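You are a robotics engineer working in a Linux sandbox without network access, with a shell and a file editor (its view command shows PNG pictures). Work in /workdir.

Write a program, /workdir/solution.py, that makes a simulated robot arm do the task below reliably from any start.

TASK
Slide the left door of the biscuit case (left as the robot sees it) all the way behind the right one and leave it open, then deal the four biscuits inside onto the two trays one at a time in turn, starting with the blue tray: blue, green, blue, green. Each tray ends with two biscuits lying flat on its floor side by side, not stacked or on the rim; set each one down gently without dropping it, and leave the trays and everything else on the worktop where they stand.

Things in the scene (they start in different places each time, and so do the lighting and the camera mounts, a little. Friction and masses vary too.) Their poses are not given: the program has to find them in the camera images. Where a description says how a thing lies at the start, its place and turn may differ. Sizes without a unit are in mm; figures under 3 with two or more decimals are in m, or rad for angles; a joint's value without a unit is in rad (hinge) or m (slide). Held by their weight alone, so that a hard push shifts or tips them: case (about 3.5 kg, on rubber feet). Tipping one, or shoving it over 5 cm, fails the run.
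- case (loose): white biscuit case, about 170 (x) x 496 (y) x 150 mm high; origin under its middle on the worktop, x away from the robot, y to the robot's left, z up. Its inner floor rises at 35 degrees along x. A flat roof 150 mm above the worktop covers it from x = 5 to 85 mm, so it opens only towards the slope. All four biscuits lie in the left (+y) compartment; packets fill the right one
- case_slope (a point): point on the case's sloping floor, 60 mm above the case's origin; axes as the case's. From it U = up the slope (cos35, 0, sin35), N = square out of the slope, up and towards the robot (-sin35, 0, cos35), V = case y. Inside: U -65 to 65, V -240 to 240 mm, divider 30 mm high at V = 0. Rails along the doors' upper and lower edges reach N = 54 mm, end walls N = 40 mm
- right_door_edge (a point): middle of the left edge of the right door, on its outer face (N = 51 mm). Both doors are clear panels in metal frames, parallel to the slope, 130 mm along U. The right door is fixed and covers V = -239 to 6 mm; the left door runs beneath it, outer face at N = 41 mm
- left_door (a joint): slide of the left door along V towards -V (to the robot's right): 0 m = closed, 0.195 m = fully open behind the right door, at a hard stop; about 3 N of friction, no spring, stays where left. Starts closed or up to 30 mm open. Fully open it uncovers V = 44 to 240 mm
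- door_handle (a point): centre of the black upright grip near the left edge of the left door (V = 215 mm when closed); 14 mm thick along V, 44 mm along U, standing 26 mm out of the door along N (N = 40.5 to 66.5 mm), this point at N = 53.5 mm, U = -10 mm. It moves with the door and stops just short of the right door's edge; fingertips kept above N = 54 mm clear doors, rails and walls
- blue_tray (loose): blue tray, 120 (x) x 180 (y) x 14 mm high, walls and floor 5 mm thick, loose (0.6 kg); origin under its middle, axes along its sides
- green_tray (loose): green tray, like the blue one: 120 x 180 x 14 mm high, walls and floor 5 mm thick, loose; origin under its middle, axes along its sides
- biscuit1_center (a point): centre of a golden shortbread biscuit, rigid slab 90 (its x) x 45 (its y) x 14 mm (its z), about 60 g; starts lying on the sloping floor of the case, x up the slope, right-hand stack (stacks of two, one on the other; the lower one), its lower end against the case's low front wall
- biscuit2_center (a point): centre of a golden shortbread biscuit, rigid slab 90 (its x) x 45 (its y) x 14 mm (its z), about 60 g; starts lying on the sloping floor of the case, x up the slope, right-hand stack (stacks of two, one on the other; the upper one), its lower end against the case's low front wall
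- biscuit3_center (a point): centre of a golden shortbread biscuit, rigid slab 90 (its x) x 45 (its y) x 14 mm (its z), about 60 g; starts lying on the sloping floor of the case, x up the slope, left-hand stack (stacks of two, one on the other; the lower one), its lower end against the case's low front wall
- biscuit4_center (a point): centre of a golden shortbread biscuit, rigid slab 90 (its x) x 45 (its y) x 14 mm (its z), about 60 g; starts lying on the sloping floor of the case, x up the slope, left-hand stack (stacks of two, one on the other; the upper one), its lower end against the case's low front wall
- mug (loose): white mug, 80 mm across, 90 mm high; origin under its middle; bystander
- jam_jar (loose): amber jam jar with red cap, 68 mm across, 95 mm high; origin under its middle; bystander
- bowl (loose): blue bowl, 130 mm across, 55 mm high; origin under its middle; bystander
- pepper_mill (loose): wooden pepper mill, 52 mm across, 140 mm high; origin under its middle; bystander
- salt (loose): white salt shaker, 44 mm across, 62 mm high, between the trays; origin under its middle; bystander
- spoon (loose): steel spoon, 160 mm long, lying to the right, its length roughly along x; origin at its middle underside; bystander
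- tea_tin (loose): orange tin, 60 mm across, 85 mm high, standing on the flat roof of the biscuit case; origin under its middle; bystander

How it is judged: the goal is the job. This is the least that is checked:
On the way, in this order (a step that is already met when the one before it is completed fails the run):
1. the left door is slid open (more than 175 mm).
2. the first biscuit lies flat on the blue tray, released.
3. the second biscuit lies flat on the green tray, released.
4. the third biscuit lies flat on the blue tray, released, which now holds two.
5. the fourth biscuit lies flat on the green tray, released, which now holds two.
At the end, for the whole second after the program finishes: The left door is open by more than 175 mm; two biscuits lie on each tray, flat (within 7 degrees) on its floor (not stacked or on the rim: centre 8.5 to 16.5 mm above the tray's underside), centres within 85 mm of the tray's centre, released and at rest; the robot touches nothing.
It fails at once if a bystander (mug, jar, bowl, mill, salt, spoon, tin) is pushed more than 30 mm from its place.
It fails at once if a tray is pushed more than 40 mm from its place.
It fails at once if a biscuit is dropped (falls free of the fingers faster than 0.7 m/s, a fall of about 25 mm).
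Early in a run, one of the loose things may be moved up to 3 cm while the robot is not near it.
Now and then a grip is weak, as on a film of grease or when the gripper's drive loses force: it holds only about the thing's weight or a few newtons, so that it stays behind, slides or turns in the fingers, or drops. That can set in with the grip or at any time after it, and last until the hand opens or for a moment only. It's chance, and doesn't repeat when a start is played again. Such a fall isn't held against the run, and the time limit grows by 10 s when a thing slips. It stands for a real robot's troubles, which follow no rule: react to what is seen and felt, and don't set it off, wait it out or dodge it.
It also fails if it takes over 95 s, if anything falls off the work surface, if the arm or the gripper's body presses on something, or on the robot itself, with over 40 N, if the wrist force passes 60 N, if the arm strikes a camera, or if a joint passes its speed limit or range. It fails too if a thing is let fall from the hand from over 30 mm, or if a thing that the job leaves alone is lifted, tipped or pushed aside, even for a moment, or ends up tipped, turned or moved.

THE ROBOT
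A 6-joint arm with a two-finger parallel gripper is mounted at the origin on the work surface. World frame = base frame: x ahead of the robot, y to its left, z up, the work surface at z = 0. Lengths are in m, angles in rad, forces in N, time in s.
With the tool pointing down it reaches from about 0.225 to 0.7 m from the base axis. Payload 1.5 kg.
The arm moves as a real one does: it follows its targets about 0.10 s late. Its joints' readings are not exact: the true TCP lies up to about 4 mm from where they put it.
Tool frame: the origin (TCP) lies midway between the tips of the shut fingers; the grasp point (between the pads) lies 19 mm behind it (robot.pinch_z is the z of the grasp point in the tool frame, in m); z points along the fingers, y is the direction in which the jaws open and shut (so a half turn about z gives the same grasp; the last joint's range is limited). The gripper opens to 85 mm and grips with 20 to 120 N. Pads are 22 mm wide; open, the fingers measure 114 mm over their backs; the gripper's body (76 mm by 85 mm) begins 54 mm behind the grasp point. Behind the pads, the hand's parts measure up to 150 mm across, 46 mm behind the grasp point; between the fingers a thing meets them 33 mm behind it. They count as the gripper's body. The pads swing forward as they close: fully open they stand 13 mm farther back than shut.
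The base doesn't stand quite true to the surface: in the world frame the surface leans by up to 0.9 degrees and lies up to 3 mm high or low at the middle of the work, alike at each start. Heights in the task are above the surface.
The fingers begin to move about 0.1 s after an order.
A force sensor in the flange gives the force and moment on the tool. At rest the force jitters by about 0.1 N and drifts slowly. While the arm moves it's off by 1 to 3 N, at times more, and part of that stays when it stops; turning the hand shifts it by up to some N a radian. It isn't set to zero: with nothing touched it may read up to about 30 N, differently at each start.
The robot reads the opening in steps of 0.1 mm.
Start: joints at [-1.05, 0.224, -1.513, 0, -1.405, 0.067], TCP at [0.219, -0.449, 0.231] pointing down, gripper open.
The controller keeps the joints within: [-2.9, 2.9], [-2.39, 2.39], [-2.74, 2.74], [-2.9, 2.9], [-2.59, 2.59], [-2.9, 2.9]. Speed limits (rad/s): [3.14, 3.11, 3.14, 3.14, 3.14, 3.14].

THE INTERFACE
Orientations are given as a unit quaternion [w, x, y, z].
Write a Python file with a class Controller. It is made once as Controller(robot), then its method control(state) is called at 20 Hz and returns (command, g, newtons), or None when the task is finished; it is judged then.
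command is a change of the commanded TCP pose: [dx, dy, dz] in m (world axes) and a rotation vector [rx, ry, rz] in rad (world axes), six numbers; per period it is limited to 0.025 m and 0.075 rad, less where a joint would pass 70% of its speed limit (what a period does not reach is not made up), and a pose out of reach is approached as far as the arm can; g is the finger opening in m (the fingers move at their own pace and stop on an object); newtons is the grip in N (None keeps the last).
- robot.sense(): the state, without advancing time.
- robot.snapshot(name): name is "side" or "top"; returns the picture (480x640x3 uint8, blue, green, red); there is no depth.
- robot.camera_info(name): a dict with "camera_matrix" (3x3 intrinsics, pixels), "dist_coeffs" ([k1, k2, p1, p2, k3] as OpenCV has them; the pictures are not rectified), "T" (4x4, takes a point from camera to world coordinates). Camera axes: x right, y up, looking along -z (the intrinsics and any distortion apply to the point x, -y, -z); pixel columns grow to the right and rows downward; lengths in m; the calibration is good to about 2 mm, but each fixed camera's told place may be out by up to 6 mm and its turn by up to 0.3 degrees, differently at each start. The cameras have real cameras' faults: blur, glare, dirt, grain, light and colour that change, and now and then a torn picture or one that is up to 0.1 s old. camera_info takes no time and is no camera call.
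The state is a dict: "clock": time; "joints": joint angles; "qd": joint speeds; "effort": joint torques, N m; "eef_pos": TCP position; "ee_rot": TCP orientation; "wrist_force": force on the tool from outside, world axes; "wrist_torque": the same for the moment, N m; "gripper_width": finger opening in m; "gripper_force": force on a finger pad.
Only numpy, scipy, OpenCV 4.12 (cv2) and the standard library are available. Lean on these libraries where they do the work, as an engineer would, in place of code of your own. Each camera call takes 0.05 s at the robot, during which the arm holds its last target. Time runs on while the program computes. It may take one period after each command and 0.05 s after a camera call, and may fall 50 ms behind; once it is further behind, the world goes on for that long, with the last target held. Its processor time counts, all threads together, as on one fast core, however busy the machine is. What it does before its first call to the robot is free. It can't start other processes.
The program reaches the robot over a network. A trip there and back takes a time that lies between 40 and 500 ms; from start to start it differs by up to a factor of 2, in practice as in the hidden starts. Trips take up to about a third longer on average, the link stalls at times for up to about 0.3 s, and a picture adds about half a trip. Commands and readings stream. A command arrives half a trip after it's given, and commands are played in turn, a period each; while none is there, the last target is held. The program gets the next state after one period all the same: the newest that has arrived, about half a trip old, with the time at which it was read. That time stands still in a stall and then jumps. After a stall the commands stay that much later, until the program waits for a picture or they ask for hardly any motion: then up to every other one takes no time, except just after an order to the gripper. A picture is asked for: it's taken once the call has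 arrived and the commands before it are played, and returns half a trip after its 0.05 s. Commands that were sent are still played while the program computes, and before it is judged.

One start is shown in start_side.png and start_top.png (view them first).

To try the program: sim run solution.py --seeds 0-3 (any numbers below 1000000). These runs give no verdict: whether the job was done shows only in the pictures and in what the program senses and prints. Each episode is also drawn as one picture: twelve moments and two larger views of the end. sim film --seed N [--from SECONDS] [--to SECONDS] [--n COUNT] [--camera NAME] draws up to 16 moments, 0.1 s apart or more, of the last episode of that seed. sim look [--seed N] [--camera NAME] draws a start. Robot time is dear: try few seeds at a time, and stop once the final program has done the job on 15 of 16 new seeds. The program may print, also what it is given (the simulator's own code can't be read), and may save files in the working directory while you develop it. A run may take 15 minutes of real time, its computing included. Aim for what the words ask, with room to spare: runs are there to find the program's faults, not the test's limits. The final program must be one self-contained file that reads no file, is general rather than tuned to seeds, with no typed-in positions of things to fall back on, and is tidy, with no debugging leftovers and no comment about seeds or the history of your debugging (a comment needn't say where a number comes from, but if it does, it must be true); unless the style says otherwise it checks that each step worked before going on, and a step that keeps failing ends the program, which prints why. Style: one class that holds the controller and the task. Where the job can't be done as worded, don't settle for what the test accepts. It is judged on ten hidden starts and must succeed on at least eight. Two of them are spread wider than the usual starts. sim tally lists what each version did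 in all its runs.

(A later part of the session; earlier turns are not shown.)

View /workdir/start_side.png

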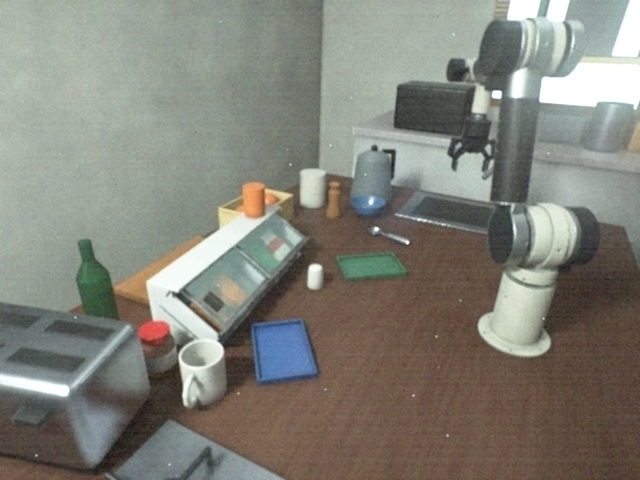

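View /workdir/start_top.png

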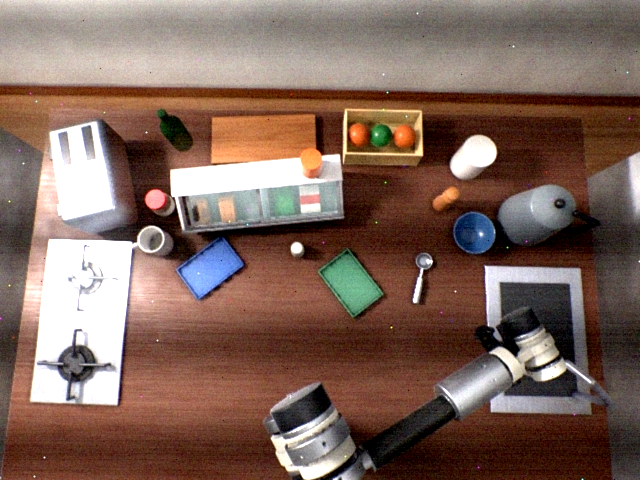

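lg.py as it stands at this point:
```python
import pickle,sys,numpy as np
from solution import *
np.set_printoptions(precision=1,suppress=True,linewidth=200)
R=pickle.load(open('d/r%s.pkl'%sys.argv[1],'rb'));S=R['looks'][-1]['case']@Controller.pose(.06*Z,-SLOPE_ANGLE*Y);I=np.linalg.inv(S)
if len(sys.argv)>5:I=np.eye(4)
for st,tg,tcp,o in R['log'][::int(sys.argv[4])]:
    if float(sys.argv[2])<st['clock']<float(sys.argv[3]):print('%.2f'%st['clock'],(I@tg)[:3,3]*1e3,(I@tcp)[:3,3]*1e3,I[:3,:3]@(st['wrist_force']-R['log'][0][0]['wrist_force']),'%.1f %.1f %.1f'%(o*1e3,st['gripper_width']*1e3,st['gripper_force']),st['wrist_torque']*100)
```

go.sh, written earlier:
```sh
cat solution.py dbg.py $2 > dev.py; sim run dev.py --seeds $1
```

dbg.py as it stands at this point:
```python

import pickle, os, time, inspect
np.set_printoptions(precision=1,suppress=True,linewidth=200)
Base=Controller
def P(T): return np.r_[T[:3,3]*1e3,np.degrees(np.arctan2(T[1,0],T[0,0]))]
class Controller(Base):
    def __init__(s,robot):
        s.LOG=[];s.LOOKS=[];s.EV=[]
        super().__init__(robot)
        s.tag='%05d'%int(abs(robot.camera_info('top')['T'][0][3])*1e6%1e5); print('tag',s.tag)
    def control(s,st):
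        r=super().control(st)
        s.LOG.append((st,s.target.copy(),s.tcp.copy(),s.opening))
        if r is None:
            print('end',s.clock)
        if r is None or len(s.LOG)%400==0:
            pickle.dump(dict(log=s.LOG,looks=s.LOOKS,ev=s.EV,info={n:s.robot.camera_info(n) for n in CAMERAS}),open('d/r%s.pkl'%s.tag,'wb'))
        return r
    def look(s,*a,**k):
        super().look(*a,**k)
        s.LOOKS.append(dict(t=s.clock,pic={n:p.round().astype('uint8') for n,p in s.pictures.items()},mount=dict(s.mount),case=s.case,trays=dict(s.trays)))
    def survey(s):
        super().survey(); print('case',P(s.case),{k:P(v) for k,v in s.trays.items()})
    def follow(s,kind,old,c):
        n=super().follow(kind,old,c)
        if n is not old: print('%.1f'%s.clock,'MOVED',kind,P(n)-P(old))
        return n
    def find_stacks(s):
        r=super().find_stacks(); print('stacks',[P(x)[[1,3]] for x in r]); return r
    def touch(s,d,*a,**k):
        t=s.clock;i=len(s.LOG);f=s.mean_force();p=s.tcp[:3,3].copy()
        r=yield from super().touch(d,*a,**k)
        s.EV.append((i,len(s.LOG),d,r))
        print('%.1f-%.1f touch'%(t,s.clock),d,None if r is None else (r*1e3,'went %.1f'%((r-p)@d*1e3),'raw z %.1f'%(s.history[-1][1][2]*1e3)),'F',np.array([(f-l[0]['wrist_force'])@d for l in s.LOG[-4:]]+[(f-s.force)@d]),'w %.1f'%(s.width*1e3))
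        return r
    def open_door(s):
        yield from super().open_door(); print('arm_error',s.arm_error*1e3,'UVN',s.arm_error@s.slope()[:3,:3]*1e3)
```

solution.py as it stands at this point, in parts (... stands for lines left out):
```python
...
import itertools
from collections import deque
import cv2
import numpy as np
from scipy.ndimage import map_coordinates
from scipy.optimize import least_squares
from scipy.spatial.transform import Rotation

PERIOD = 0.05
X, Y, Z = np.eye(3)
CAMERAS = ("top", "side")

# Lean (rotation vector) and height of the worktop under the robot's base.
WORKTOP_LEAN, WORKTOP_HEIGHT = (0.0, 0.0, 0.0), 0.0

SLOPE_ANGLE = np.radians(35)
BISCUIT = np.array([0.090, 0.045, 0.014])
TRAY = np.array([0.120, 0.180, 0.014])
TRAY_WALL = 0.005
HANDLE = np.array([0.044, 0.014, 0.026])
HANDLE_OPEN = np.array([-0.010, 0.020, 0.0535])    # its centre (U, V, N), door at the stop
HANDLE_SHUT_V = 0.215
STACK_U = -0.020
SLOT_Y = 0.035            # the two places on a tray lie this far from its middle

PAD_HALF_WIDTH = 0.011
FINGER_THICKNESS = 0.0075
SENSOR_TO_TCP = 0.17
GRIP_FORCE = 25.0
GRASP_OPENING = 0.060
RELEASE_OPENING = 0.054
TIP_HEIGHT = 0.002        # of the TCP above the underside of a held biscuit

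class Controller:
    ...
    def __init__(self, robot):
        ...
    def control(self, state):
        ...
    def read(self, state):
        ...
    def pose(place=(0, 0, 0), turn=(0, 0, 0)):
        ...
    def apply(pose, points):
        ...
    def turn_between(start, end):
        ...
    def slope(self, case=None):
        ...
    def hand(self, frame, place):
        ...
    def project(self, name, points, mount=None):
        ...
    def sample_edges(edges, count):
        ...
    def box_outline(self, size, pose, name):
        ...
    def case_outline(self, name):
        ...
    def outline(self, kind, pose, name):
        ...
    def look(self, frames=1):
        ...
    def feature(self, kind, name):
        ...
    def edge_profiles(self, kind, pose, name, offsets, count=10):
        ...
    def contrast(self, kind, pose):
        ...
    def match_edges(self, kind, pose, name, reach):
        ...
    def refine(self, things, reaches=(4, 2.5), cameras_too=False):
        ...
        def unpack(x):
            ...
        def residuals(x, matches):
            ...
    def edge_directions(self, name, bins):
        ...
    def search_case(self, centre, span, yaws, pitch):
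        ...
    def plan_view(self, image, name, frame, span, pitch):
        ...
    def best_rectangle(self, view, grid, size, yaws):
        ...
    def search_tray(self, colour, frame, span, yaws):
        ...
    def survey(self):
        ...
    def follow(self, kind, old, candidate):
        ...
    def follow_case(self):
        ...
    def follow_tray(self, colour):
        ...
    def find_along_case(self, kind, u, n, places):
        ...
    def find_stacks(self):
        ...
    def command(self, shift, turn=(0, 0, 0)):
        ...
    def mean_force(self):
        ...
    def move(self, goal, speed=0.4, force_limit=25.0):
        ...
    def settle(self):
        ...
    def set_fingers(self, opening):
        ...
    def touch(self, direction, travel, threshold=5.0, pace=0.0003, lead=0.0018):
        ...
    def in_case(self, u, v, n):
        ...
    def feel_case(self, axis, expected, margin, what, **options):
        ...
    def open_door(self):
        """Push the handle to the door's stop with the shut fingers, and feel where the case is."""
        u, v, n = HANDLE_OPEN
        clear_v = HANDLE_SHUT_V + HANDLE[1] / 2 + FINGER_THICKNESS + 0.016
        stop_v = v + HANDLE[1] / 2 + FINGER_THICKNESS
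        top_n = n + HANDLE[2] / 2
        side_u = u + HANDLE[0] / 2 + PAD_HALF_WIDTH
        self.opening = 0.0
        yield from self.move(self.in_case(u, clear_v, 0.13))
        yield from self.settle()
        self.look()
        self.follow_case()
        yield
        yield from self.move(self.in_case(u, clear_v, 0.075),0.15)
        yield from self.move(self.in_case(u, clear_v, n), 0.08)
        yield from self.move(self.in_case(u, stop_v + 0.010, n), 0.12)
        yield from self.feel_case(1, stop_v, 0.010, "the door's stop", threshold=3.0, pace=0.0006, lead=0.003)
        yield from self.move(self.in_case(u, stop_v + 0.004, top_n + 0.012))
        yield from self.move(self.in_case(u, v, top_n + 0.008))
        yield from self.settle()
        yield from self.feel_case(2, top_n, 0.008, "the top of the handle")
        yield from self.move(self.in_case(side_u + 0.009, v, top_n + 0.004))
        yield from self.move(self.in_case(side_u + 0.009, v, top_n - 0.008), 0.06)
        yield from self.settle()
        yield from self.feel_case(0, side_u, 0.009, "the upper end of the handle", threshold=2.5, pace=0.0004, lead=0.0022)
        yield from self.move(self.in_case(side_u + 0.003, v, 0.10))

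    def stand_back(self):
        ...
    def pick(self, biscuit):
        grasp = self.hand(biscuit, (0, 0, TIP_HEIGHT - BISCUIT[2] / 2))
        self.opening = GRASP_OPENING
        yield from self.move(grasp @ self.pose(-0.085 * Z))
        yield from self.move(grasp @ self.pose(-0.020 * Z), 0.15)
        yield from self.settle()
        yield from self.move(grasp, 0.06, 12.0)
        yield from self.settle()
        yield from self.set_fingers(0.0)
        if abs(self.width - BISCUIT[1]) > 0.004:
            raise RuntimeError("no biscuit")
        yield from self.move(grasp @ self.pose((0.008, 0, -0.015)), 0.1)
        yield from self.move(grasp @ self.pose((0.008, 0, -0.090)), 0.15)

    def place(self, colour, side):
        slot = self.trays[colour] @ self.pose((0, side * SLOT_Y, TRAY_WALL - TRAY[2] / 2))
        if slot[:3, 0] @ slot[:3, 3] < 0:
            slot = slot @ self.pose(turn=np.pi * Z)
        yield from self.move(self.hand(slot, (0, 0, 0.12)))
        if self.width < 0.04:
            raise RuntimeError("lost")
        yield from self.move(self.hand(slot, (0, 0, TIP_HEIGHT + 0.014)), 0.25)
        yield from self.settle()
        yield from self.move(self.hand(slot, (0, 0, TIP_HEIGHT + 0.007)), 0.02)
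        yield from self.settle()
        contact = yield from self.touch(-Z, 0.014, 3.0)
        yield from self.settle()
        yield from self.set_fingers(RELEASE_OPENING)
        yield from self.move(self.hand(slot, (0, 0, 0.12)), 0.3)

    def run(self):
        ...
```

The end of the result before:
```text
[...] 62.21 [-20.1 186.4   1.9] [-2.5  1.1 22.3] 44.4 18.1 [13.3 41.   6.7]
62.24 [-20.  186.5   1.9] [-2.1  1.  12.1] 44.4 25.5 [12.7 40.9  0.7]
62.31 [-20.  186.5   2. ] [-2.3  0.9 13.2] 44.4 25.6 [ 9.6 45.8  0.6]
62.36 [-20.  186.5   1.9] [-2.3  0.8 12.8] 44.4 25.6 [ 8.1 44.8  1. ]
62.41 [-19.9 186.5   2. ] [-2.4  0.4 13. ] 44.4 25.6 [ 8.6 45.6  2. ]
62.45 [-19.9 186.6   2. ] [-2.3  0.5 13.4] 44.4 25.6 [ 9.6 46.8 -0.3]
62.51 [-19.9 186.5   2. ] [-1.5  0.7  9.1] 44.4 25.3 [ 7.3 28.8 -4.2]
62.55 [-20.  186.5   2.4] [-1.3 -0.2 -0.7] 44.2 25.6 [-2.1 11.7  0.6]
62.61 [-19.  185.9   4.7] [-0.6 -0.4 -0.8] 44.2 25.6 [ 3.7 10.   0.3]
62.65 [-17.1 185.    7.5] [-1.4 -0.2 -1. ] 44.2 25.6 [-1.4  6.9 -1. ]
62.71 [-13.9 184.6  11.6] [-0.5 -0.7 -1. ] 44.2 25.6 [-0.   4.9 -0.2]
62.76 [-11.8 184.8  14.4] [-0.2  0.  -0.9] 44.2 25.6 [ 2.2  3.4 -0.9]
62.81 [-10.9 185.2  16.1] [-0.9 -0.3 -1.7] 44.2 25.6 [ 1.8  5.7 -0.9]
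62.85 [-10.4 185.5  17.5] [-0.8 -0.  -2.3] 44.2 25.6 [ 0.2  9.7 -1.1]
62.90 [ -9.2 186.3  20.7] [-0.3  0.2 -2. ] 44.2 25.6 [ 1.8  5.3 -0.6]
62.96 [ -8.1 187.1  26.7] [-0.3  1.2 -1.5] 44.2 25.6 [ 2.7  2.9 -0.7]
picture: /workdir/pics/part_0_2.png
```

```bash
cd /workdir; python3 lg.py 02349 41 43 1 w | cut -c1-120; cat > cal.py <<'E'
    def run(s):
        s.survey(); yield
        yield from s.open_door()
        I=np.linalg.inv(s.slope());S=s.slope()
        for n in (.0625,.0565,.0505,.0455):
            yield from s.move(s.in_case(-.01,.048,.08),.1);yield from s.move(s.in_case(-.01,.048,n),.06);yield from s.settle()
            r=yield from s.touch(-S[:3,1],.02,5,.0006,.003);print('stopV',s.apply(I,r)*1e3)
            yield from s.move(s.in_case(-.01,.048,n),.06)
        yield from s.move(s.in_case(-.01,.048,.09),.1);yield from s.move(s.in_case(.0,.215,.09),.2);yield from s.move(s.in_case(.0,.215,.033),.06);yield from s.settle()
        r=yield from s.touch(S[:3,1],.025,5,.0006,.003);print('wallV',s.apply(I,r)*1e3)
        yield from s.move(s.in_case(-.01,.215,.10),.1)
        yield from s.move(s.in_case(-.01,-.05,.08),.2);yield from s.move(s.in_case(-.01,-.05,.056),.06);yield from s.settle()
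        r=yield from s.touch(-S[:3,2],.012);print('rdoorN',s.apply(I,r)*1e3)
        yield from s.move(s.in_case(-.01,-.05,.12),.2)
        for k in s.trays:
            T=s.trays[k].copy();T[:3,:3]=s.pose(turn=np.arctan2(T[1,3],T[0,3])*Z)[:3,:3]
            yield from s.move(s.hand(T,(0,0,.13)));yield from s.move(s.hand(T,(0,0,.008)),.2);yield from s.settle()
            r=yield from s.touch(-Z,.02)
            yield from s.move(s.hand(T,(0,0,.13)))
E
bash go.sh 2-4 cal.py
```

```text
41.02 [592.  195.1 103.9] [610.4 193.3  81.2] [-0.6  2.1 -1.3] 0.0 44.2 25.6 [26.1 36.  -1.3]
41.08 [588.3 195.2 109.2] [609.4 194.2  85.1] [-0.   1.5 -0.3] 0.0 44.2 25.6 [27.7 31.   0.1]
41.12 [584.6 195.3 114.5] [607.4 194.8  89. ] [-0.2  2.3 -0.8] 0.0 44.2 25.6 [30.3 29.6 -0.2]
41.17 [580.9 195.5 119.8] [602.9 195.2  94.9] [-1.9  2.3 -0.3] 0.0 44.2 25.6 [25.7 34.1 -0.2]
41.23 [577.2 195.6 125.2] [598.8 195.4 100.3] [-1.2  2.5  1. ] 0.0 44.2 25.6 [26.  35.2  0. ]
41.27 [573.5 195.8 130.4] [595.  195.7 105.9] [-0.8  1.6  0.1] 0.0 44.2 25.6 [26.9 33.6 -1.1]
41.33 [570.4 195.9 134.8] [591.3 196.  111.6] [-0.8  2.3 -0.1] 0.0 44.2 25.6 [26.7 34.2 -0.6]
41.38 [568.2 196.  138. ] [587.6 196.2 117.1] [-1.9  2.1 -0.1] 0.0 44.2 25.6 [26.4 33.2 -0.6]
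41.42 [567.  196.  139.6] [583.9 196.4 122.4] [-0.6  1.3 -1.1] 0.0 44.2 25.6 [28.4 33.1 -0.9]
41.48 [566.8 196.  139.9] [580.2 196.5 127.7] [-0.4  2.8 -1. ] 0.0 44.2 25.6 [27.8 33.7  0.4]
41.52 [566.3 196.3 139.9] [576.6 196.7 132.9] [-0.1  0.7 -0.3] 0.0 44.2 25.6 [27.4 33.8 -0. ]
41.58 [563.7 197.6 139.7] [573.4 196.9 137.5] [-0.5  1.5  0.3] 0.0 44.2 25.6 [27.9 32.6 -0.3]
41.62 [558.4 200.2 139.4] [570.9 196.9 140.9] [-0.6  1.4  0.6] 0.0 44.2 25.6 [27.2 33.1  0.7]
41.67 [550.2 204.3 138.9] [569.5 196.9 142.6] [-1.5  1.9  0.6] 0.0 44.2 25.6 [27.  33.6  0.7]
41.72 [539.5 209.6 138.2] [568.4 196.8 143. ] [-1.4  2.2  0.5] 0.0 44.2 25.6 [26.1 31.1 -0.6]
41.77 [526.9 215.8 137.4] [567.1 196.8 142.2] [-1.4  1.9 -0.3] 0.0 44.2 25.6 [25.5 30.2 -2.4]
41.83 [513.3 222.6 136.5] [563.7 197.5 140.4] [-0.4  1.5 -0.6] 0.0 44.2 25.6 [25.3 29.2 -3. ]
41.88 [499.6 229.4 135.6] [558.1 199.2 138.5] [-0.5  1.7 -0.4] 0.0 44.2 25.6 [24.  26.7 -2.9]
41.92 [485.8 236.3 134.7] [549.6 202.1 136.5] [ 0.5  2.5 -0. ] 0.0 44.2 25.6 [24.5 26.1 -2. ]
41.97 [472.1 243.1 133.8] [540.3 205.3 134.6] [ 0.3  2.4 -0.1] 0.0 44.2 25.6 [24.  28.4 -2.2]
42.02 [458.4 249.9 132.9] [527.6 210.3 132.8] [-1.3  1.8  0.2] 0.0 44.2 25.6 [22.5 32.1 -2.4]
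42.08 [444.6 256.8 132. ] [512.3 217.8 131.9] [-2.6  2.8 -0.3] 0.0 44.2 25.6 [23.7 28.7 -1.3]
42.12 [430.9 263.6 131.1] [499.1 224.9 131.7] [-1.   2.4  0. ] 0.0 44.2 25.6 [25.2 27.2  0.2]
42.17 [417.2 270.4 130.2] [485.6 232.  131.4] [ 0.3  3.2 -0.5] 0.0 44.2 25.6 [25.2 25.2 -2.9]
42.23 [403.4 277.2 129.4] [472.  239.  130.8] [ 0.3  2.2 -0.2] 0.0 44.2 25.6 [24.7 23.9 -2.2]
42.27 [389.7 284.1 128.5] [458.3 245.9 130. ] [-0.3  1.2  1. ] 0.0 44.2 25.6 [24.4 22.9 -2.9]
42.32 [376.1 290.8 127.6] [446.8 251.6 129.3] [-0.5  1.5 -0.2] 0.0 44.2 25.6 [25.2 21.2 -1.2]
42.38 [363.5 297.1 126.8] [430.9 259.7 129.1] [ 0.4  1.4 -0.5] 0.0 44.2 25.6 [23.5 22.1 -1.6]
42.42 [352.8 302.4 126.1] [417.5 266.7 129.8] [-0.7  2.7 -0.9] 0.0 44.2 25.6 [24.7 20.2 -2.4]
42.48 [344.6 306.5 125.5] [404.2 273.8 130.1] [-2.1  2.1 -1.3] 0.0 44.2 25.6 [24.3 16.8 -2.2]
42.52 [339.3 309.1 125.2] [390.6 280.8 129.8] [-0.1  2.6 -0.3] 0.0 44.2 25.9 [23.7 17.5 -1.1]
42.57 [336.7 310.4 125. ] [379.5 286.5 129.2] [-0.9  1.8 -0.8] 0.0 44.2 25.9 [26.  17.9 -1.7]
42.62 [336.2 310.7 125. ] [364.8 293.8 128.2] [-1.6  1.9 -1.5] 0.0 44.8 4.4 [26.1 16.2 -2.7]
42.67 [336.2 310.7 124.5] [354.  299.4 127.4] [-1.9  1.1 -1. ] 0.0 43.9 31.4 [25.1 19.9 -1.9]
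42.73 [336.2 310.7 121.9] [345.5 303.7 126.7] [-2.5  3.5 -1.6] 0.0 43.9 31.3 [30.4 17.6 -1.3]
42.77 [336.2 310.7 116.7] [340.5 306.3 126.3] [-2.   3.6 -0.6] 0.0 43.9 31.3 [28.4 17.8 -2.8]
42.83 [336.2 310.7 109.1] [336.7 308.4 125.9] [-1.4  3.3 -0.5] 0.0 43.9 31.3 [27.6 16.  -2.7]
42.88 [336.2 310.7  99.5] [335.7 309.2 125.6] [-0.7  2.3 -0.6] 0.0 43.9 31.3 [25.4 13.6 -3.3]
42.92 [336.2 310.7  88.9] [335.6 309.4 125.2] [-0.9  2.5 -0.2] 0.0 43.9 31.3 [25.3  8.3 -2.4]
42.98 [336.2 310.7  78.3] [335.4 309.2 123.6] [-1.5  1.7 -0.1] 0.0 43.9 31.3 [17.8 17.  -4.3]
seed 2: stopped at 18.66 s: the program stopped with an error, or used up its computing time (18.66 s, 0.79 s of it while the program computed)
  peaks (forces smoothed over 0.04 s; joint_speed as a share of its limit): {'wrist_N': 28.1, 'joint_speed': 0.38}
  printed:
    Traceback (most recent call last):
      File "/workdir/dev.py", line 538, in control
        r=super().control(st)
      File "/workdir/dev.py", line 68, in control
        next(self.task)
        ~~~~^^^^^^^^^^^
      File "/workdir/dev.py", line 570, in run
        r=yield from s.touch(-S[:3,1],.02,5,.0006,.003);print('stopV',s.apply(I,r)*1e3)
                                                                      ~~~~~~~^^^^^
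      File "/workdir/dev.py", line 99, in apply
        return np.asarray(points) @ pose[:3, :3].T + pose[:3, 3]
               ~~~~~~~~~~~~~~~~~~~^~~~~~~~~~~~~~~~
    ValueError: matmul: Input operand 0 does not have enough dimensions (has 0, gufunc core with signature (n?,k),(k,m?)->(n?,m?) requires 1)
    tag 02349
    case [630.5   6.6   0.   -2.1] {'blue': array([ 446.3, -238.6,    7. ,  171.6]), 'green': array([355.9, 281.8,   7. ,  34.3])}
    8.2-9.2 touch [-0. -1. -0.] (array([593. ,  44.6,  98.6]), 'went 12.3', 'raw z 98.6') F [ 0.  -0.4  2.2  4.7  6.7] w -0.0
    10.2-10.7 touch [ 0.6 -0.  -0.8] (array([579.8,  28. , 112.8]), 'went 2.6', 'raw z 112.8') F [-0.2 -0.3  0.2 12.6 18. ] w 0.0
    11.8-14.5 touch [-0.8  0.  -0.6] (array([611.8,  27.1, 118.4]), 'went 13.4', 'raw z 123.6') F [0.1 1.3 2.  2.8 3.6] w 0.0
    arm_error [-7.9  2.4  2. ] UVN [-5.4  2.2  6.2]
    16.5-18.6 touch [-0. -1. -0.] None F [0.3 0.6 0.7 0.7 0.1] w 0.0
seed 3: stopped at 17.94 s: the program stopped with an error, or used up its computing time (17.94 s, 0.56 s of it while the program computed)
  peaks (forces smoothed over 0.04 s; joint_speed as a share of its limit): {'wrist_N': 23.02, 'joint_speed': 0.35}
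  printed:
    Traceback (most recent call last):
      File "/workdir/dev.py", line 538, in control
        r=super().control(st)
      File "/workdir/dev.py", line 68, in control
        next(self.task)
        ~~~~^^^^^^^^^^^
      File "/workdir/dev.py", line 570, in run
        r=yield from s.touch(-S[:3,1],.02,5,.0006,.003);print('stopV',s.apply(I,r)*1e3)
                                                                      ~~~~~~~^^^^^
      File "/workdir/dev.py", line 99, in apply
        return np.asarray(points) @ pose[:3, :3].T + pose[:3, 3]
               ~~~~~~~~~~~~~~~~~~~^~~~~~~~~~~~~~~~
    ValueError: matmul: Input operand 0 does not have enough dimensions (has 0, gufunc core with signature (n?,k),(k,m?)->(n?,m?) requires 1)
    tag 15384
    case [646.1 -58.7   0.    4.9] {'blue': array([420.3, 200.5,   7. , 148.8]), 'green': array([ 411. , -197.5,    7. ,  106.4])}
    7.7-8.5 touch [ 0.1 -1.  -0. ] (array([604.7, -22.4,  99.4]), 'went 14.8', 'raw z 99.4') F [-0.3 -0.7  1.2  4.2  6.3] w -0.0
    9.4-10.7 touch [ 0.6  0.  -0.8] (array([597.3, -43.6, 110.6]), 'went 6.6', 'raw z 110.6') F [ 0.4  0.1 -0.1  9.7 15.2] w -0.0
    11.8-14.0 touch [-0.8 -0.1 -0.6] (array([628.9, -40.2, 121.2]), 'went 8.7', 'raw z 122.9') F [0.4 1.6 2.3 2.9 4.3] w -0.0
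    arm_error [-2.2  5.   1.4] UVN [-0.6  5.2  2.1]
    15.8-17.9 touch [ 0.1 -1.  -0. ] None F [0.8 0.7 0.9 0.8 0.7] w 0.0
seed 4: stopped at 17.31 s: the program stopped with an error, or used up its computing time (17.31 s, 0.62 s of it while the program computed)
  peaks (forces smoothed over 0.04 s; joint_speed as a share of its limit): {'wrist_N': 19.73, 'joint_speed': 0.37}
  printed:
    Traceback (most recent call last):
      File "/workdir/dev.py", line 538, in control
        r=super().control(st)
      File "/workdir/dev.py", line 68, in control
        next(self.task)
        ~~~~^^^^^^^^^^^
      File "/workdir/dev.py", line 570, in run
        r=yield from s.touch(-S[:3,1],.02,5,.0006,.003);print('stopV',s.apply(I,r)*1e3)
                                                                      ~~~~~~~^^^^^
      File "/workdir/dev.py", line 99, in apply
        return np.asarray(points) @ pose[:3, :3].T + pose[:3, 3]
               ~~~~~~~~~~~~~~~~~~~^~~~~~~~~~~~~~~~
    ValueError: matmul: Input operand 0 does not have enough dimensions (has 0, gufunc core with signature (n?,k),(k,m?)->(n?,m?) requires 1)
    tag 91964
    case [642.8  -3.4   0.   -0. ] {'blue': array([ 455.5, -276. ,    7. ,   56.6]), 'green': array([401.2, 229.7,   7. ,  61.1])}
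    7.8-8.4 touch [-0. -1. -0.] (array([603.2,  36.7,  97.8]), 'went 7.3', 'raw z 97.9') F [0.5 0.6 0.7 4.  5.9] w -0.0
    9.5-11.0 touch [ 0.6 -0.  -0.8] (array([596.4,  16.4, 109.5]), 'went 8.0', 'raw z 109.5') F [-0.1  0.4 -0.2  8.6 15.1] w -0.0
    12.0-13.4 touch [-0.8  0.  -0.6] (array([629.8,  15.6, 123. ]), 'went 5.1', 'raw z 123.5') F [0.6 1.8 1.7 2.8 3.9] w 0.0
    arm_error [1.7 5.5 2. ] UVN [2.5 5.5 0.7]
    15.4-17.3 touch [-0. -1. -0.] None F [0.9 0.1 0.6 0.1 3.3] w -0.0
seed 2 drawn, picture: /workdir/pics/film_18_2.png
seed 3 drawn, picture: /workdir/pics/film_18_3.png
seed 4 drawn, picture: /workdir/pics/film_18_4.png
3 run
```

```bash
cd /workdir; sed -i 's/-S\[:3,1\],.02,5/-S[:3,1],.02,3/; s/S\[:3,1\],.025,5/S[:3,1],.025,3/; s/-.01,.048/-.01,.040/g; s/(.0625,.0565,.0505,.0455)/(.0625,.0585,.0545,.0505,.0455)/' cal.py; bash go.sh 3-4 cal.py | cut -c1-170
```

```text
seed 3: ran (50.45 s, 0.64 s of it while the program computed)
  peaks (forces smoothed over 0.04 s; joint_speed as a share of its limit): {'wrist_N': 24.95, 'joint_speed': 0.35}
  printed:
    tag 15384
    case [646.1 -58.7   0.    4.9] {'blue': array([420.3, 200.5,   7. , 148.8]), 'green': array([ 411. , -197.5,    7. ,  106.4])}
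    7.8-8.6 touch [ 0.1 -1.  -0. ] (array([604.7, -22.4,  99.4]), 'went 16.4', 'raw z 99.4') F [ 0.  -0.2 -0.3  4.7  6.4] w -0.0
    9.5-11.0 touch [ 0.6  0.  -0.8] (array([597.3, -43.6, 110.6]), 'went 6.6', 'raw z 110.6') F [ 0.  -0.2  2.1 10.7 15.3] w -0.0
    12.0-14.1 touch [-0.8 -0.1 -0.6] (array([628.9, -40. , 121.2]), 'went 8.5', 'raw z 122.9') F [0.  1.1 2.2 3.  3.7] w -0.0
    arm_error [-2.2  5.   1.3] UVN [-0.7  5.2  2.1]
    15.9-17.4 touch [ 0.1 -1.  -0. ] (array([600. , -35.1, 106.1]), 'went 12.1', 'raw z 107.5') F [1.  0.5 0.5 4.7 7. ] w -0.0
    stopV [-9.5 27.5 63. ]
    18.8-19.9 touch [ 0.1 -1.  -0. ] (array([602.5, -29.7, 103.8]), 'went 7.1', 'raw z 105.1') F [-0.1  0.  -0.8  3.2  5.2] w -0.0
    stopV [-8.4 32.6 59.4]
    21.3-22.3 touch [ 0.1 -1.  -0. ] (array([605. , -27.9, 100.8]), 'went 5.5', 'raw z 102.1') F [ 0.1 -0.3  1.1  4.6  6.7] w -0.0
    stopV [-8.  34.2 55.4]
    23.8-24.7 touch [ 0.1 -1.  -0. ] (array([607.3, -27.3,  97.4]), 'went 5.1', 'raw z 98.7') F [-0.1 -0.1 -0.3  4.1  5.2] w -0.0
    stopV [-8.  34.6 51.3]
    26.4-27.3 touch [ 0.1 -1.  -0. ] (array([610.1, -26.9,  93.2]), 'went 5.0', 'raw z 94.6') F [-0.2 -0.4  0.3  4.5  5.6] w -0.0
    stopV [-8.1 34.8 46.2]
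    30.8-32.1 touch [-0.1  1.   0. ] (array([608.3, 161.9,  87.7]), 'went 8.4', 'raw z 89.1') F [0.6 0.7 1.5 3.5 4.6] w -0.0
    wallV [  0.6 223.   33.4]
    35.6-37.1 touch [ 0.6  0.  -0.8] (array([ 613.9, -112. ,   95.7]), 'went 5.7', 'raw z 97.0') F [-0.2 -0.2 -0.1 10.5 15.4] w 0.0
    rdoorN [ -9.6 -50.3  50.3]
    40.2-42.4 touch [-0. -0. -1.] (array([420.3, 200.3,   7.2]), 'went 8.7', 'raw z 8.5') F [0.5 0.3 1.4 9.4 9.9] w 0.0
    45.6-48.3 touch [-0. -0. -1.] (array([ 411. , -197.8,    4.6]), 'went 11.4', 'raw z 5.9') F [0.1 0.1 3.9 8.8 9.8] w 0.0
    end 49.0417
seed 4: ran (48.8 s, 0.47 s of it while the program computed)
  peaks (forces smoothed over 0.04 s; joint_speed as a share of its limit): {'wrist_N': 23.85, 'joint_speed': 0.37}
  printed:
    tag 91964
    case [642.8  -3.4   0.   -0. ] {'blue': array([ 455.5, -276. ,    7. ,   56.6]), 'green': array([401.2, 229.7,   7. ,  61.1])}
    7.7-8.3 touch [-0. -1. -0.] (array([603.2,  36.7,  97.8]), 'went 7.3', 'raw z 97.9') F [-0.4 -0.2  0.5  4.3  6. ] w -0.0
    9.5-11.0 touch [ 0.6 -0.  -0.8] (array([596.4,  16.4, 109.5]), 'went 7.9', 'raw z 109.5') F [-0.  -0.1 -0.   8.6 14.8] w -0.0
    12.0-13.4 touch [-0.8  0.  -0.6] (array([629.8,  15.6, 123. ]), 'went 5.3', 'raw z 123.5') F [0.3 1.1 1.8 2.7 3.9] w 0.0
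    arm_error [1.7 5.5 2. ] UVN [2.5 5.5 0.7]
    15.3-16.6 touch [-0. -1. -0.] (array([598.9,  24.2, 106. ]), 'went 12.7', 'raw z 108.0') F [0.1 0.2 0.3 3.8 5.5] w -0.0
    stopV [-9.6 27.6 62.9]
    18.2-19.0 touch [-0. -1. -0.] (array([600.9,  29.9, 101.4]), 'went 7.0', 'raw z 103.4') F [0.6 0.4 1.4 4.4 7.1] w -0.0
    stopV [-10.6  33.2  57.9]
    20.5-21.2 touch [-0. -1. -0.] (array([603.2,  31.2,  98.3]), 'went 5.6', 'raw z 100.2') F [-0.2  0.3  0.3  3.6  5.6] w -0.0
    stopV [-10.5  34.6  54. ]
    22.7-23.4 touch [-0. -1. -0.] (array([605.5,  31.3,  94.9]), 'went 5.4', 'raw z 96.9') F [0.1 0.2 0.2 4.5 5.8] w -0.0
    stopV [-10.5  34.7  50. ]
    25.0-25.7 touch [-0. -1. -0.] (array([608.4,  31.5,  90.8]), 'went 5.1', 'raw z 92.8') F [ 0.2 -0.1  0.3  5.1  7. ] w -0.0
    stopV [-10.5  34.8  45. ]
    29.2-30.3 touch [0. 1. 0.] (array([624.2, 219.3,  87.6]), 'went 8.2', 'raw z 89.5') F [0.9 0.7 2.8 3.9 5.7] w -0.0
    wallV [  0.5 222.7  33.3]
    33.8-35.4 touch [ 0.6 -0.  -0.8] (array([606.2, -53.9,  95.6]), 'went 5.7', 'raw z 97.5') F [ 0.2  0.2  0.1 10.7 17.9] w 0.0
    rdoorN [ -9.6 -50.6  50.1]
    38.4-41.2 touch [-0. -0. -1.] (array([ 455.7, -276.4,    3.5]), 'went 11.9', 'raw z 5.5') F [ 0.8 -0.   0.3  5.1  8.6] w 0.0
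    44.7-46.7 touch [-0. -0. -1.] (array([401.1, 229.7,   6.8]), 'went 9.2', 'raw z 8.8') F [-0.   0.5  4.5  9.9 11.5] w 0.0
    end 47.425
seed 3 drawn, picture: /workdir/pics/film_20_3.png
seed 4 drawn, picture: /workdir/pics/film_20_4.png
2 run
```

```bash
cd /workdir; python3 - <<'E'
s=open('solution.py').read()
def rep(a,b):
    global s
    assert a in s,a
    s=s.replace(a,b)
rep("(0.0, 0.0, 0.0), 0.0","(0.0065, 0.001, 0.0), 0.0025")
rep("FINGER_THICKNESS = 0.0075","FINGER_THICKNESS = 0.0133")
rep("        u, v, n = HANDLE_OPEN\n","        u, v, n = HANDLE_OPEN\n        top_n = n + HANDLE[2] / 2\n        n=0.052\n")
rep("        top_n = n + HANDLE[2] / 2\n        side_u","        side_u")
rep("FINGER_THICKNESS + 0.016","FINGER_THICKNESS + 0.013")
rep("(0.008, 0, -0.015)), 0.1)","(0.011, 0, -0.018)), 0.1)")
rep("(0.008, 0, -0.090)","(0.011, 0, -0.090)")
rep('''        if self.width < 0.04:
            raise RuntimeError("lost")
''','''        if self.width < 0.04:
            yield from self.stand_back()
            raise RuntimeError("lost")
''')
rep('''TIP_HEIGHT + 0.014)), 0.25)
        yield from self.settle()
        yield from self.move(self.hand(slot, (0, 0, TIP_HEIGHT + 0.007)), 0.02)
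        yield from self.settle()
        contact = yield from self.touch(-Z, 0.014, 3.0)
        yield from self.settle()
        yield from self.set_fingers(RELEASE_OPENING)
''','''TIP_HEIGHT + 0.012)), 0.25)
        yield from self.settle()
        contact = yield from self.touch(-Z, 0.016, 4.0,0.0005,0.0028)
        yield from self.set_fingers(RELEASE_OPENING)
        yield from self.move(self.hand(slot, (0, 0, 0.02)), 0.08)
''')
open('solution.py','w').write(s)
s=open('dbg.py').read()
s=s.replace("        if r is None:\n","""        if s.opening==0 and s.width>.003 and len(s.LOG)>150:
            w=st['gripper_force']<15
            if not w: s.had=True
            if getattr(s,'had',0) and w!=getattr(s,'w',0): print('%.2f'%s.clock,'WEAK' if w else 'ok',round(st['gripper_force'],1),round(s.width*1e3,1),s.tcp[:3,3]*1e3); s.w=w
        else: s.had=s.w=False
        if r is None:
""")
open('dbg.py','w').write(s)
E
bash go.sh 4-11 | cut -c1-170
```

```text
seed 4: ran (63.67 s, 0.67 s of it while the program computed)
  peaks (forces smoothed over 0.04 s; joint_speed as a share of its limit): {'wrist_N': 20.86, 'joint_speed': 0.68}
  printed:
    tag 91964
    case [641.4  -1.    0.    0.1] {'blue': array([ 454.4, -275. ,    7. ,   56.6]), 'green': array([400.2, 232. ,   7. ,  61.2])}
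    7.9-9.1 touch [ 0. -1. -0.] (array([602.4,  37.2,  96.4]), 'went 14.8', 'raw z 98.5') F [ 0.2 -0.3  3.3  5.1  6.6] w -0.0
    10.2-12.1 touch [ 0.6  0.  -0.8] (array([596.4,  18.6, 107.6]), 'went 10.6', 'raw z 109.5') F [ 0.   0.4  0.4  9.7 16.2] w 0.0
    13.0-14.5 touch [-0.8 -0.  -0.6] (array([628.3,  17.9, 122.9]), 'went 5.5', 'raw z 123.5') F [0.6 1.4 2.8 3.6 4.7] w 0.0
    arm_error [ 2.9 -1.9 -0.1] UVN [ 2.3 -1.9 -1.7]
    stacks [array([101. ,  -0.4]), array([189.5,   0.4])]
    RESYNC 0.02350193152442177
    24.0-24.8 touch [-0. -0. -1.] (array([ 435.1, -234.4,   14.6]), 'went 5.8', 'raw z 14.7') F [-0.5  0.5  3.6  5.3  8.6] w 44.2
    33.44 WEAK 7.0 44.8 [402.6 236.9 128.3]
    33.53 ok 30.1 43.9 [387.3 241.6 126.9]
    34.8-35.8 touch [-0. -0. -1.] (array([369.5, 249. ,  11.7]), 'went 7.1', 'raw z 15.3') F [ 0.3  0.9  2.  10.1 18.2] w 43.9
    RESYNC 0.03134411181069272
    46.9-47.5 touch [-0. -0. -1.] (array([ 491.6, -264. ,   14.6]), 'went 4.4', 'raw z 14.6') F [0.1 0.1 0.5 4.6 7. ] w 44.2
    57.7-59.2 touch [-0. -0. -1.] (array([430.8, 215.2,   6.1]), 'went 13.2', 'raw z 9.1') F [0.8 1.2 1.  4.2 3.9] w 44.2
    end 62.3083
seed 5: ran (61.89 s, 0.69 s of it while the program computed)
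  peaks (forces smoothed over 0.04 s; joint_speed as a share of its limit): {'wrist_N': 26.98, 'joint_speed': 0.58}
  printed:
    tag 00790
    case [617.1  37.5   0.    1.3] {'blue': array([390.4, 190.2,   7. , 148.7]), 'green': array([ 382.7, -253. ,    7. ,    6.4])}
    8.0-9.3 touch [ 0. -1. -0.] (array([578.4,  74.1,  97.6]), 'went 16.8', 'raw z 100.0') F [0.1 0.2 2.6 4.5 6.4] w -0.0
    10.6-12.4 touch [ 0.6  0.  -0.8] (array([571.1,  56.2, 108.3]), 'went 9.2', 'raw z 110.6') F [ 0.1  0.4  0.6  9.  16.6] w 0.0
    13.4-15.1 touch [-0.8 -0.  -0.6] (array([602.5,  56.2, 122.2]), 'went 6.6', 'raw z 123.8') F [ 0.5 -0.1  1.5  2.5  3.6] w 0.0
    arm_error [ 1.4 -2.8 -0. ] UVN [ 1.1 -2.8 -0.8]
    stacks [array([100.4,  -0.4]), array([182.8,  -0.1])]
    22.04 WEAK 9.2 44.7 [397.1 155.5 126.4]
    22.15 ok 29.5 43.8 [379.1 159.5 125.7]
    23.1-24.2 touch [-0. -0. -1.] (array([372.4, 160.1,  12.8]), 'went 7.4', 'raw z 15.9') F [ 0.7  0.6  1.7 15.6 21.2] w 43.8
    33.8-35.5 touch [-0. -0. -1.] (array([ 378.9, -218.6,    7. ]), 'went 13.1', 'raw z 7.6') F [ 0.   0.1  0.8 11.7 16.2] w 44.2
    44.6-46.2 touch [-0. -0. -1.] (array([408.7, 219.9,   7. ]), 'went 13.1', 'raw z 10.5') F [ 0.1  0.2  0.1  7.2 16.8] w 44.2
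    56.2-57.9 touch [-0. -0. -1.] (array([ 386.7, -288.2,    7.2]), 'went 13.0', 'raw z 7.3') F [ 0.3  0.2  0.2  4.7 14.7] w 44.2
    end 60.525
seed 6: ran (70.75 s, 0.88 s of it while the program computed)
  peaks (forces smoothed over 0.04 s; joint_speed as a share of its limit): {'wrist_N': 26.63, 'joint_speed': 0.64}
  printed:
    tag 27970
    case [606.7 -10.1   0.  -14.4] {'blue': array([442.6, 166.5,   7. , 100.2]), 'green': array([ 341.6, -315. ,    7. ,   65.3])}
    8.1-9.4 touch [-0.2 -1.  -0. ] (array([579.8,  36.2,  97.8]), 'went 15.1', 'raw z 100.0') F [-0.4  1.3  2.5  4.   5.7] w -0.0
    10.3-12.8 touch [ 0.6 -0.1 -0.8] (array([568.5,  20.1, 107. ]), 'went 10.7', 'raw z 109.1') F [ 0.8  0.2  0.4 11.6 16.8] w 0.0
    13.8-15.6 touch [-0.8  0.2 -0.6] (array([600. ,  12.1, 123.6]), 'went 4.4', 'raw z 123.6') F [0.6 1.1 1.8 3.5 4.6] w 0.0
    arm_error [ 3.8 -3.1  0.1] UVN [ 3.7 -2.1 -2.5]
    stacks [array([99.1, -0.3]), array([182.8,  -0.2])]
    24.9-26.6 touch [-0. -0. -1.] (array([408.3, 160. ,   7.1]), 'went 13.1', 'raw z 10.2') F [-0.1  0.1 -0.1  8.2 18.7] w 44.2
    37.8-39.3 touch [-0. -0. -1.] (array([ 310. , -300.7,    7.7]), 'went 12.5', 'raw z 8.0') F [ 0.   0.4  1.3 15.4 18.8] w 44.2
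    50.9-52.6 touch [-0. -0. -1.] (array([477.3, 172.2,   7.1]), 'went 13.2', 'raw z 10.2') F [ 0.2  0.7  0.3  8.5 13.4] w 44.2
    63.9-65.4 touch [-0. -0. -1.] (array([ 373.8, -329.8,    7.7]), 'went 12.2', 'raw z 7.8') F [-0.1  0.1  1.5 13.3 14.5] w 44.2
    end 69.375
seed 7: ran (63.14 s, 0.47 s of it while the program computed)
  peaks (forces smoothed over 0.04 s; joint_speed as a share of its limit): {'wrist_N': 30.29, 'joint_speed': 0.68}
  printed:
    tag 87592
    case [651.   36.4   0.    2.7] {'blue': array([428. , 237. ,   7. , 168.5]), 'green': array([ 367.8, -209.4,    7. ,   59.3])}
    7.7-9.0 touch [ 0. -1. -0.] (array([611.,  72.,  97.]), 'went 15.8', 'raw z 99.4') F [-0.1 -0.4 -0.3  3.6  5.3] w -0.0
    10.1-12.1 touch [ 0.6  0.  -0.8] (array([604.1,  54. , 108.8]), 'went 8.7', 'raw z 111.0') F [-0.1 -0.6 -0.6 16.  19.9] w 0.0
    13.2-14.9 touch [-0.8 -0.  -0.6] (array([635. ,  54.3, 121.4]), 'went 8.0', 'raw z 123.6') F [-0.3  1.1  1.4  3.2  4.7] w 0.0
    arm_error [ 0.  -2.9 -0.2] UVN [-0.2 -2.9 -0.1]
    stacks [array([101.3,  -0.6]), array([187.5,   0. ])]
    22.8-24.3 touch [-0. -0. -1.] (array([421.1, 202.5,   7.3]), 'went 13.1', 'raw z 10.5') F [ 0.8  0.9  0.9 13.1 17.6] w 44.2
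    RESYNC 0.02031831467290864
    35.0-35.8 touch [-0. -0. -1.] (array([ 348.6, -174.5,   14.8]), 'went 5.5', 'raw z 15.4') F [-0.1  0.   2.3  5.6  8.1] w 44.2
    45.2-46.7 touch [-0. -0. -1.] (array([434.9, 271.4,   6.9]), 'went 12.6', 'raw z 10.5') F [ 0.2  0.1 -0.2 12.3 14. ] w 44.2
    RESYNC 0.024693827056769216
    57.9-58.5 touch [-0. -0. -1.] (array([ 407.9, -204.8,   14.6]), 'went 4.5', 'raw z 14.9') F [-0.6 -0.3  1.7  5.8  8.5] w 44.2
    end 61.7917
seed 8: ran (66.63 s, 0.74 s of it while the program computed)
  peaks (forces smoothed over 0.04 s; joint_speed as a share of its limit): {'wrist_N': 21.19, 'joint_speed': 0.68}
  printed:
    tag 22817
    case [614.6 149.    0.  -10.9] {'blue': array([ 379.4, -197.4,    7. ,   55. ]), 'green': array([421. , 276.4,   7. , 163. ])}
    8.3-9.2 touch [-0.2 -1.  -0. ] (array([585.7, 198.9,  97.8]), 'went 9.7', 'raw z 101.0') F [0.1 1.2 2.1 3.8 5.7] w -0.0
    10.1-12.5 touch [ 0.6 -0.1 -0.8] (array([573.7, 177. , 108.3]), 'went 9.4', 'raw z 111.3') F [ 0.1  0.2  0.2  5.1 11.2] w 0.0
    13.6-15.4 touch [-0.8  0.2 -0.6] (array([605.2, 170.9, 122.6]), 'went 6.3', 'raw z 124.9') F [-0.1  0.3  1.6  2.3  3.9] w 0.0
    arm_error [2.7 2.8 0.4] UVN [ 2.   3.3 -0.9]
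    stacks [array([100.9,  -0.7]), array([184. ,   0.1])]
    RESYNC 0.027828295027349414
    25.6-26.6 touch [-0. -0. -1.] (array([ 364.3, -152.9,   14.4]), 'went 5.9', 'raw z 15.7') F [0.3 0.6 3.4 6.8 9.7] w 44.2
    36.4-37.9 touch [-0. -0. -1.] (array([410.9, 242.8,   6.3]), 'went 13.6', 'raw z 10.4') F [-0.2  0.1  3.1 15.2 16.1] w 44.2
    RESYNC 0.03183571435543337
    48.9-49.6 touch [-0. -0. -1.] (array([ 419.2, -187.8,   14.4]), 'went 5.1', 'raw z 15.4') F [-0.4 -0.4  1.1  5.1  8. ] w 44.2
    60.7-62.2 touch [-0. -0. -1.] (array([431.3, 309.8,   6.2]), 'went 13.4', 'raw z 10.7') F [ 0.4  0.  -0.1  5.8 12.1] w 44.2
    end 65.25
seed 9: ran (38.19 s, 0.72 s of it while the program computed)
  peaks (forces smoothed over 0.04 s; joint_speed as a share of its limit): {'wrist_N': 27.14, 'joint_speed': 0.42}
  printed:
    tag 01282
    case [640.5   1.    0.    0.1] {'blue': array([ 351.9, -274. ,    7. ,  114.8]), 'green': array([404.9, 275.8,   7. ,  32.2])}
    8.2-9.8 touch [ 0. -1. -0.] (array([601.4,  35.1,  96.2]), 'went 21.2', 'raw z 98.3') F [ 0.1 -0.2  0.   4.8  5.9] w -0.0
    10.9-12.3 touch [ 0.6  0.  -0.8] (array([593.5,  20.7, 110.5]), 'went 7.1', 'raw z 112.5') F [ 0.7  3.6  3.6 23.2 23.7] w 0.0
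    13.4-15.9 touch [-0.8 -0.  -0.6] (array([623.1,  20.7, 119.9]), 'went 10.8', 'raw z 123.4') F [1.1 2.1 2.9 3.8 5.3] w 0.0
    arm_error [-3.4 -6.2 -0.2] UVN [-2.9 -6.2  1.9]
    stacks [array([99.4,  0.8]), array([186. ,   0.2])]
    24.8-26.5 touch [-0. -0. -1.] (array([ 320.2, -289. ,    7.6]), 'went 12.6', 'raw z 7.6') F [-0.4 -0.3 -0.2  7.6 15.7] w 44.2
    33.04 WEAK 9.0 44.7 [614.6 186.5  61.5]
    Stopped at 36.8 s: lost
    end 36.8167
seed 10: ran (62.65 s, 0.74 s of it while the program computed)
  peaks (forces smoothed over 0.04 s; joint_speed as a share of its limit): {'wrist_N': 25.2, 'joint_speed': 0.57}
  printed:
    tag 27755
    case [607.5 -83.4   0.  -11.2] {'blue': array([336.3, 272.3,   7. , 153.2]), 'green': array([ 299.7, -307.6,    7. ,  115.8])}
    7.7-9.6 touch [-0.2 -1.  -0. ] (array([577.2, -42. ,  97.5]), 'went 39.8', 'raw z 99.2') F [-0.7 -0.6 -0.4  3.9  5. ] w -0.0
    10.8-12.7 touch [ 0.6 -0.1 -0.8] (array([567.2, -55.3, 107.7]), 'went 10.1', 'raw z 109.2') F [ 0.4  0.8  0.5 12.8 17.6] w 0.0
    13.8-15.3 touch [-0.8  0.2 -0.6] (array([598.3, -62.5, 122.9]), 'went 5.7', 'raw z 123.0') F [0.8 1.2 1.8 2.5 3.6] w 0.0
    arm_error [ 1.8 -5.9 -0. ] UVN [ 2.3 -5.5 -1.7]
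    stacks [array([103.5,  -0.2]), array([185.7,  -0.3])]
    20.83 WEAK 7.6 44.8 [587.4  26.3 110.5]
    20.94 ok 31.3 43.9 [579.2  28.  122.9]
    23.3-24.6 touch [-0. -0. -1.] (array([320.6, 241. ,  10.1]), 'went 10.0', 'raw z 13.4') F [0.4 0.4 3.1 4.7 7.5] w 43.9
    34.4-35.9 touch [-0. -0. -1.] (array([ 268.2, -323.1,    7.6]), 'went 12.6', 'raw z 7.7') F [-0.  -0.3  4.  16.4 19.9] w 44.2
    45.4-47.0 touch [-0. -0. -1.] (array([352.1, 303.4,   7.3]), 'went 12.9', 'raw z 11.3') F [ 0.7  0.3  1.8 17.1 17.1] w 44.2
    56.6-58.1 touch [-0. -0. -1.] (array([ 331.3, -292.6,    7.5]), 'went 12.7', 'raw z 7.7') F [0.6 0.2 0.3 4.6 4.4] w 44.2
    end 61.2667
seed 11: ran (62.95 s, 0.57 s of it while the program computed)
  peaks (forces smoothed over 0.04 s; joint_speed as a share of its limit): {'wrist_N': 23.56, 'joint_speed': 0.41}
  printed:
    tag 97912
    case [642.1 -66.4   0.    0.3] {'blue': array([422.3, 156. ,   7. , 175.6]), 'green': array([ 427.8, -214.7,    7. ,  107.5])}
    7.7-9.2 touch [ 0. -1. -0.] (array([604.4, -31.2,  98.7]), 'went 19.6', 'raw z 100.4') F [-1.1 -0.9 -1.1  2.6  4.4] w -0.0
    10.1-11.9 touch [ 0.6  0.  -0.8] (array([596.5, -47.2, 108.4]), 'went 9.9', 'raw z 109.9') F [-0.6 -0.3  0.   9.4 16.1] w 0.0
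    12.9-14.7 touch [-0.8 -0.  -0.6] (array([627.6, -46.3, 122. ]), 'went 7.1', 'raw z 122.9') F [0.1 1.5 2.1 3.5 4.5] w 0.0
    arm_error [ 1.  -5.  -0.2] UVN [ 0.7 -5.  -0.8]
    stacks [array([100.4,   0.1]), array([183.8,   0.2])]
    22.7-24.4 touch [-0. -0. -1.] (array([419.6, 120.9,   7.1]), 'went 13.0', 'raw z 9.7') F [ 0.   0.3  0.   6.8 16.6] w 44.2
    33.9-35.9 touch [-0. -0. -1.] (array([ 394.6, -225.7,    3.3]), 'went 16.9', 'raw z 3.6') F [ 2.6  2.3  2.9 14.4 18.8] w 44.8
    42.73 WEAK 7.7 44.8 [623.8  33.5  53. ]
    42.83 ok 30.7 43.9 [623.2  32.7  62.6]
    45.6-46.9 touch [-0. -0. -1.] (array([425.2, 190.7,  11.4]), 'went 8.1', 'raw z 14.2') F [0.8 0.4 3.  4.4 5.8] w 43.9
    56.7-58.4 touch [-0. -0. -1.] (array([ 461.2, -204.4,    7.1]), 'went 13.1', 'raw z 7.5') F [-0.2  0.1  2.7 12.5 14.1] w 44.2
    end 61.5833
seed 4 drawn, picture: /workdir/pics/film_28_4.png
seed 5 drawn, picture: /workdir/pics/film_28_5.png
seed 6 drawn, picture: /workdir/pics/film_28_6.png
seed 7 drawn, picture: /workdir/pics/film_28_7.png
seed 8 drawn, picture: /workdir/pics/film_28_8.png
seed 9 drawn, picture: /workdir/pics/film_28_9.png
seed 10 drawn, picture: /workdir/pics/film_28_10.png
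seed 11 drawn, picture: /workdir/pics/film_28_11.png
8 run
```

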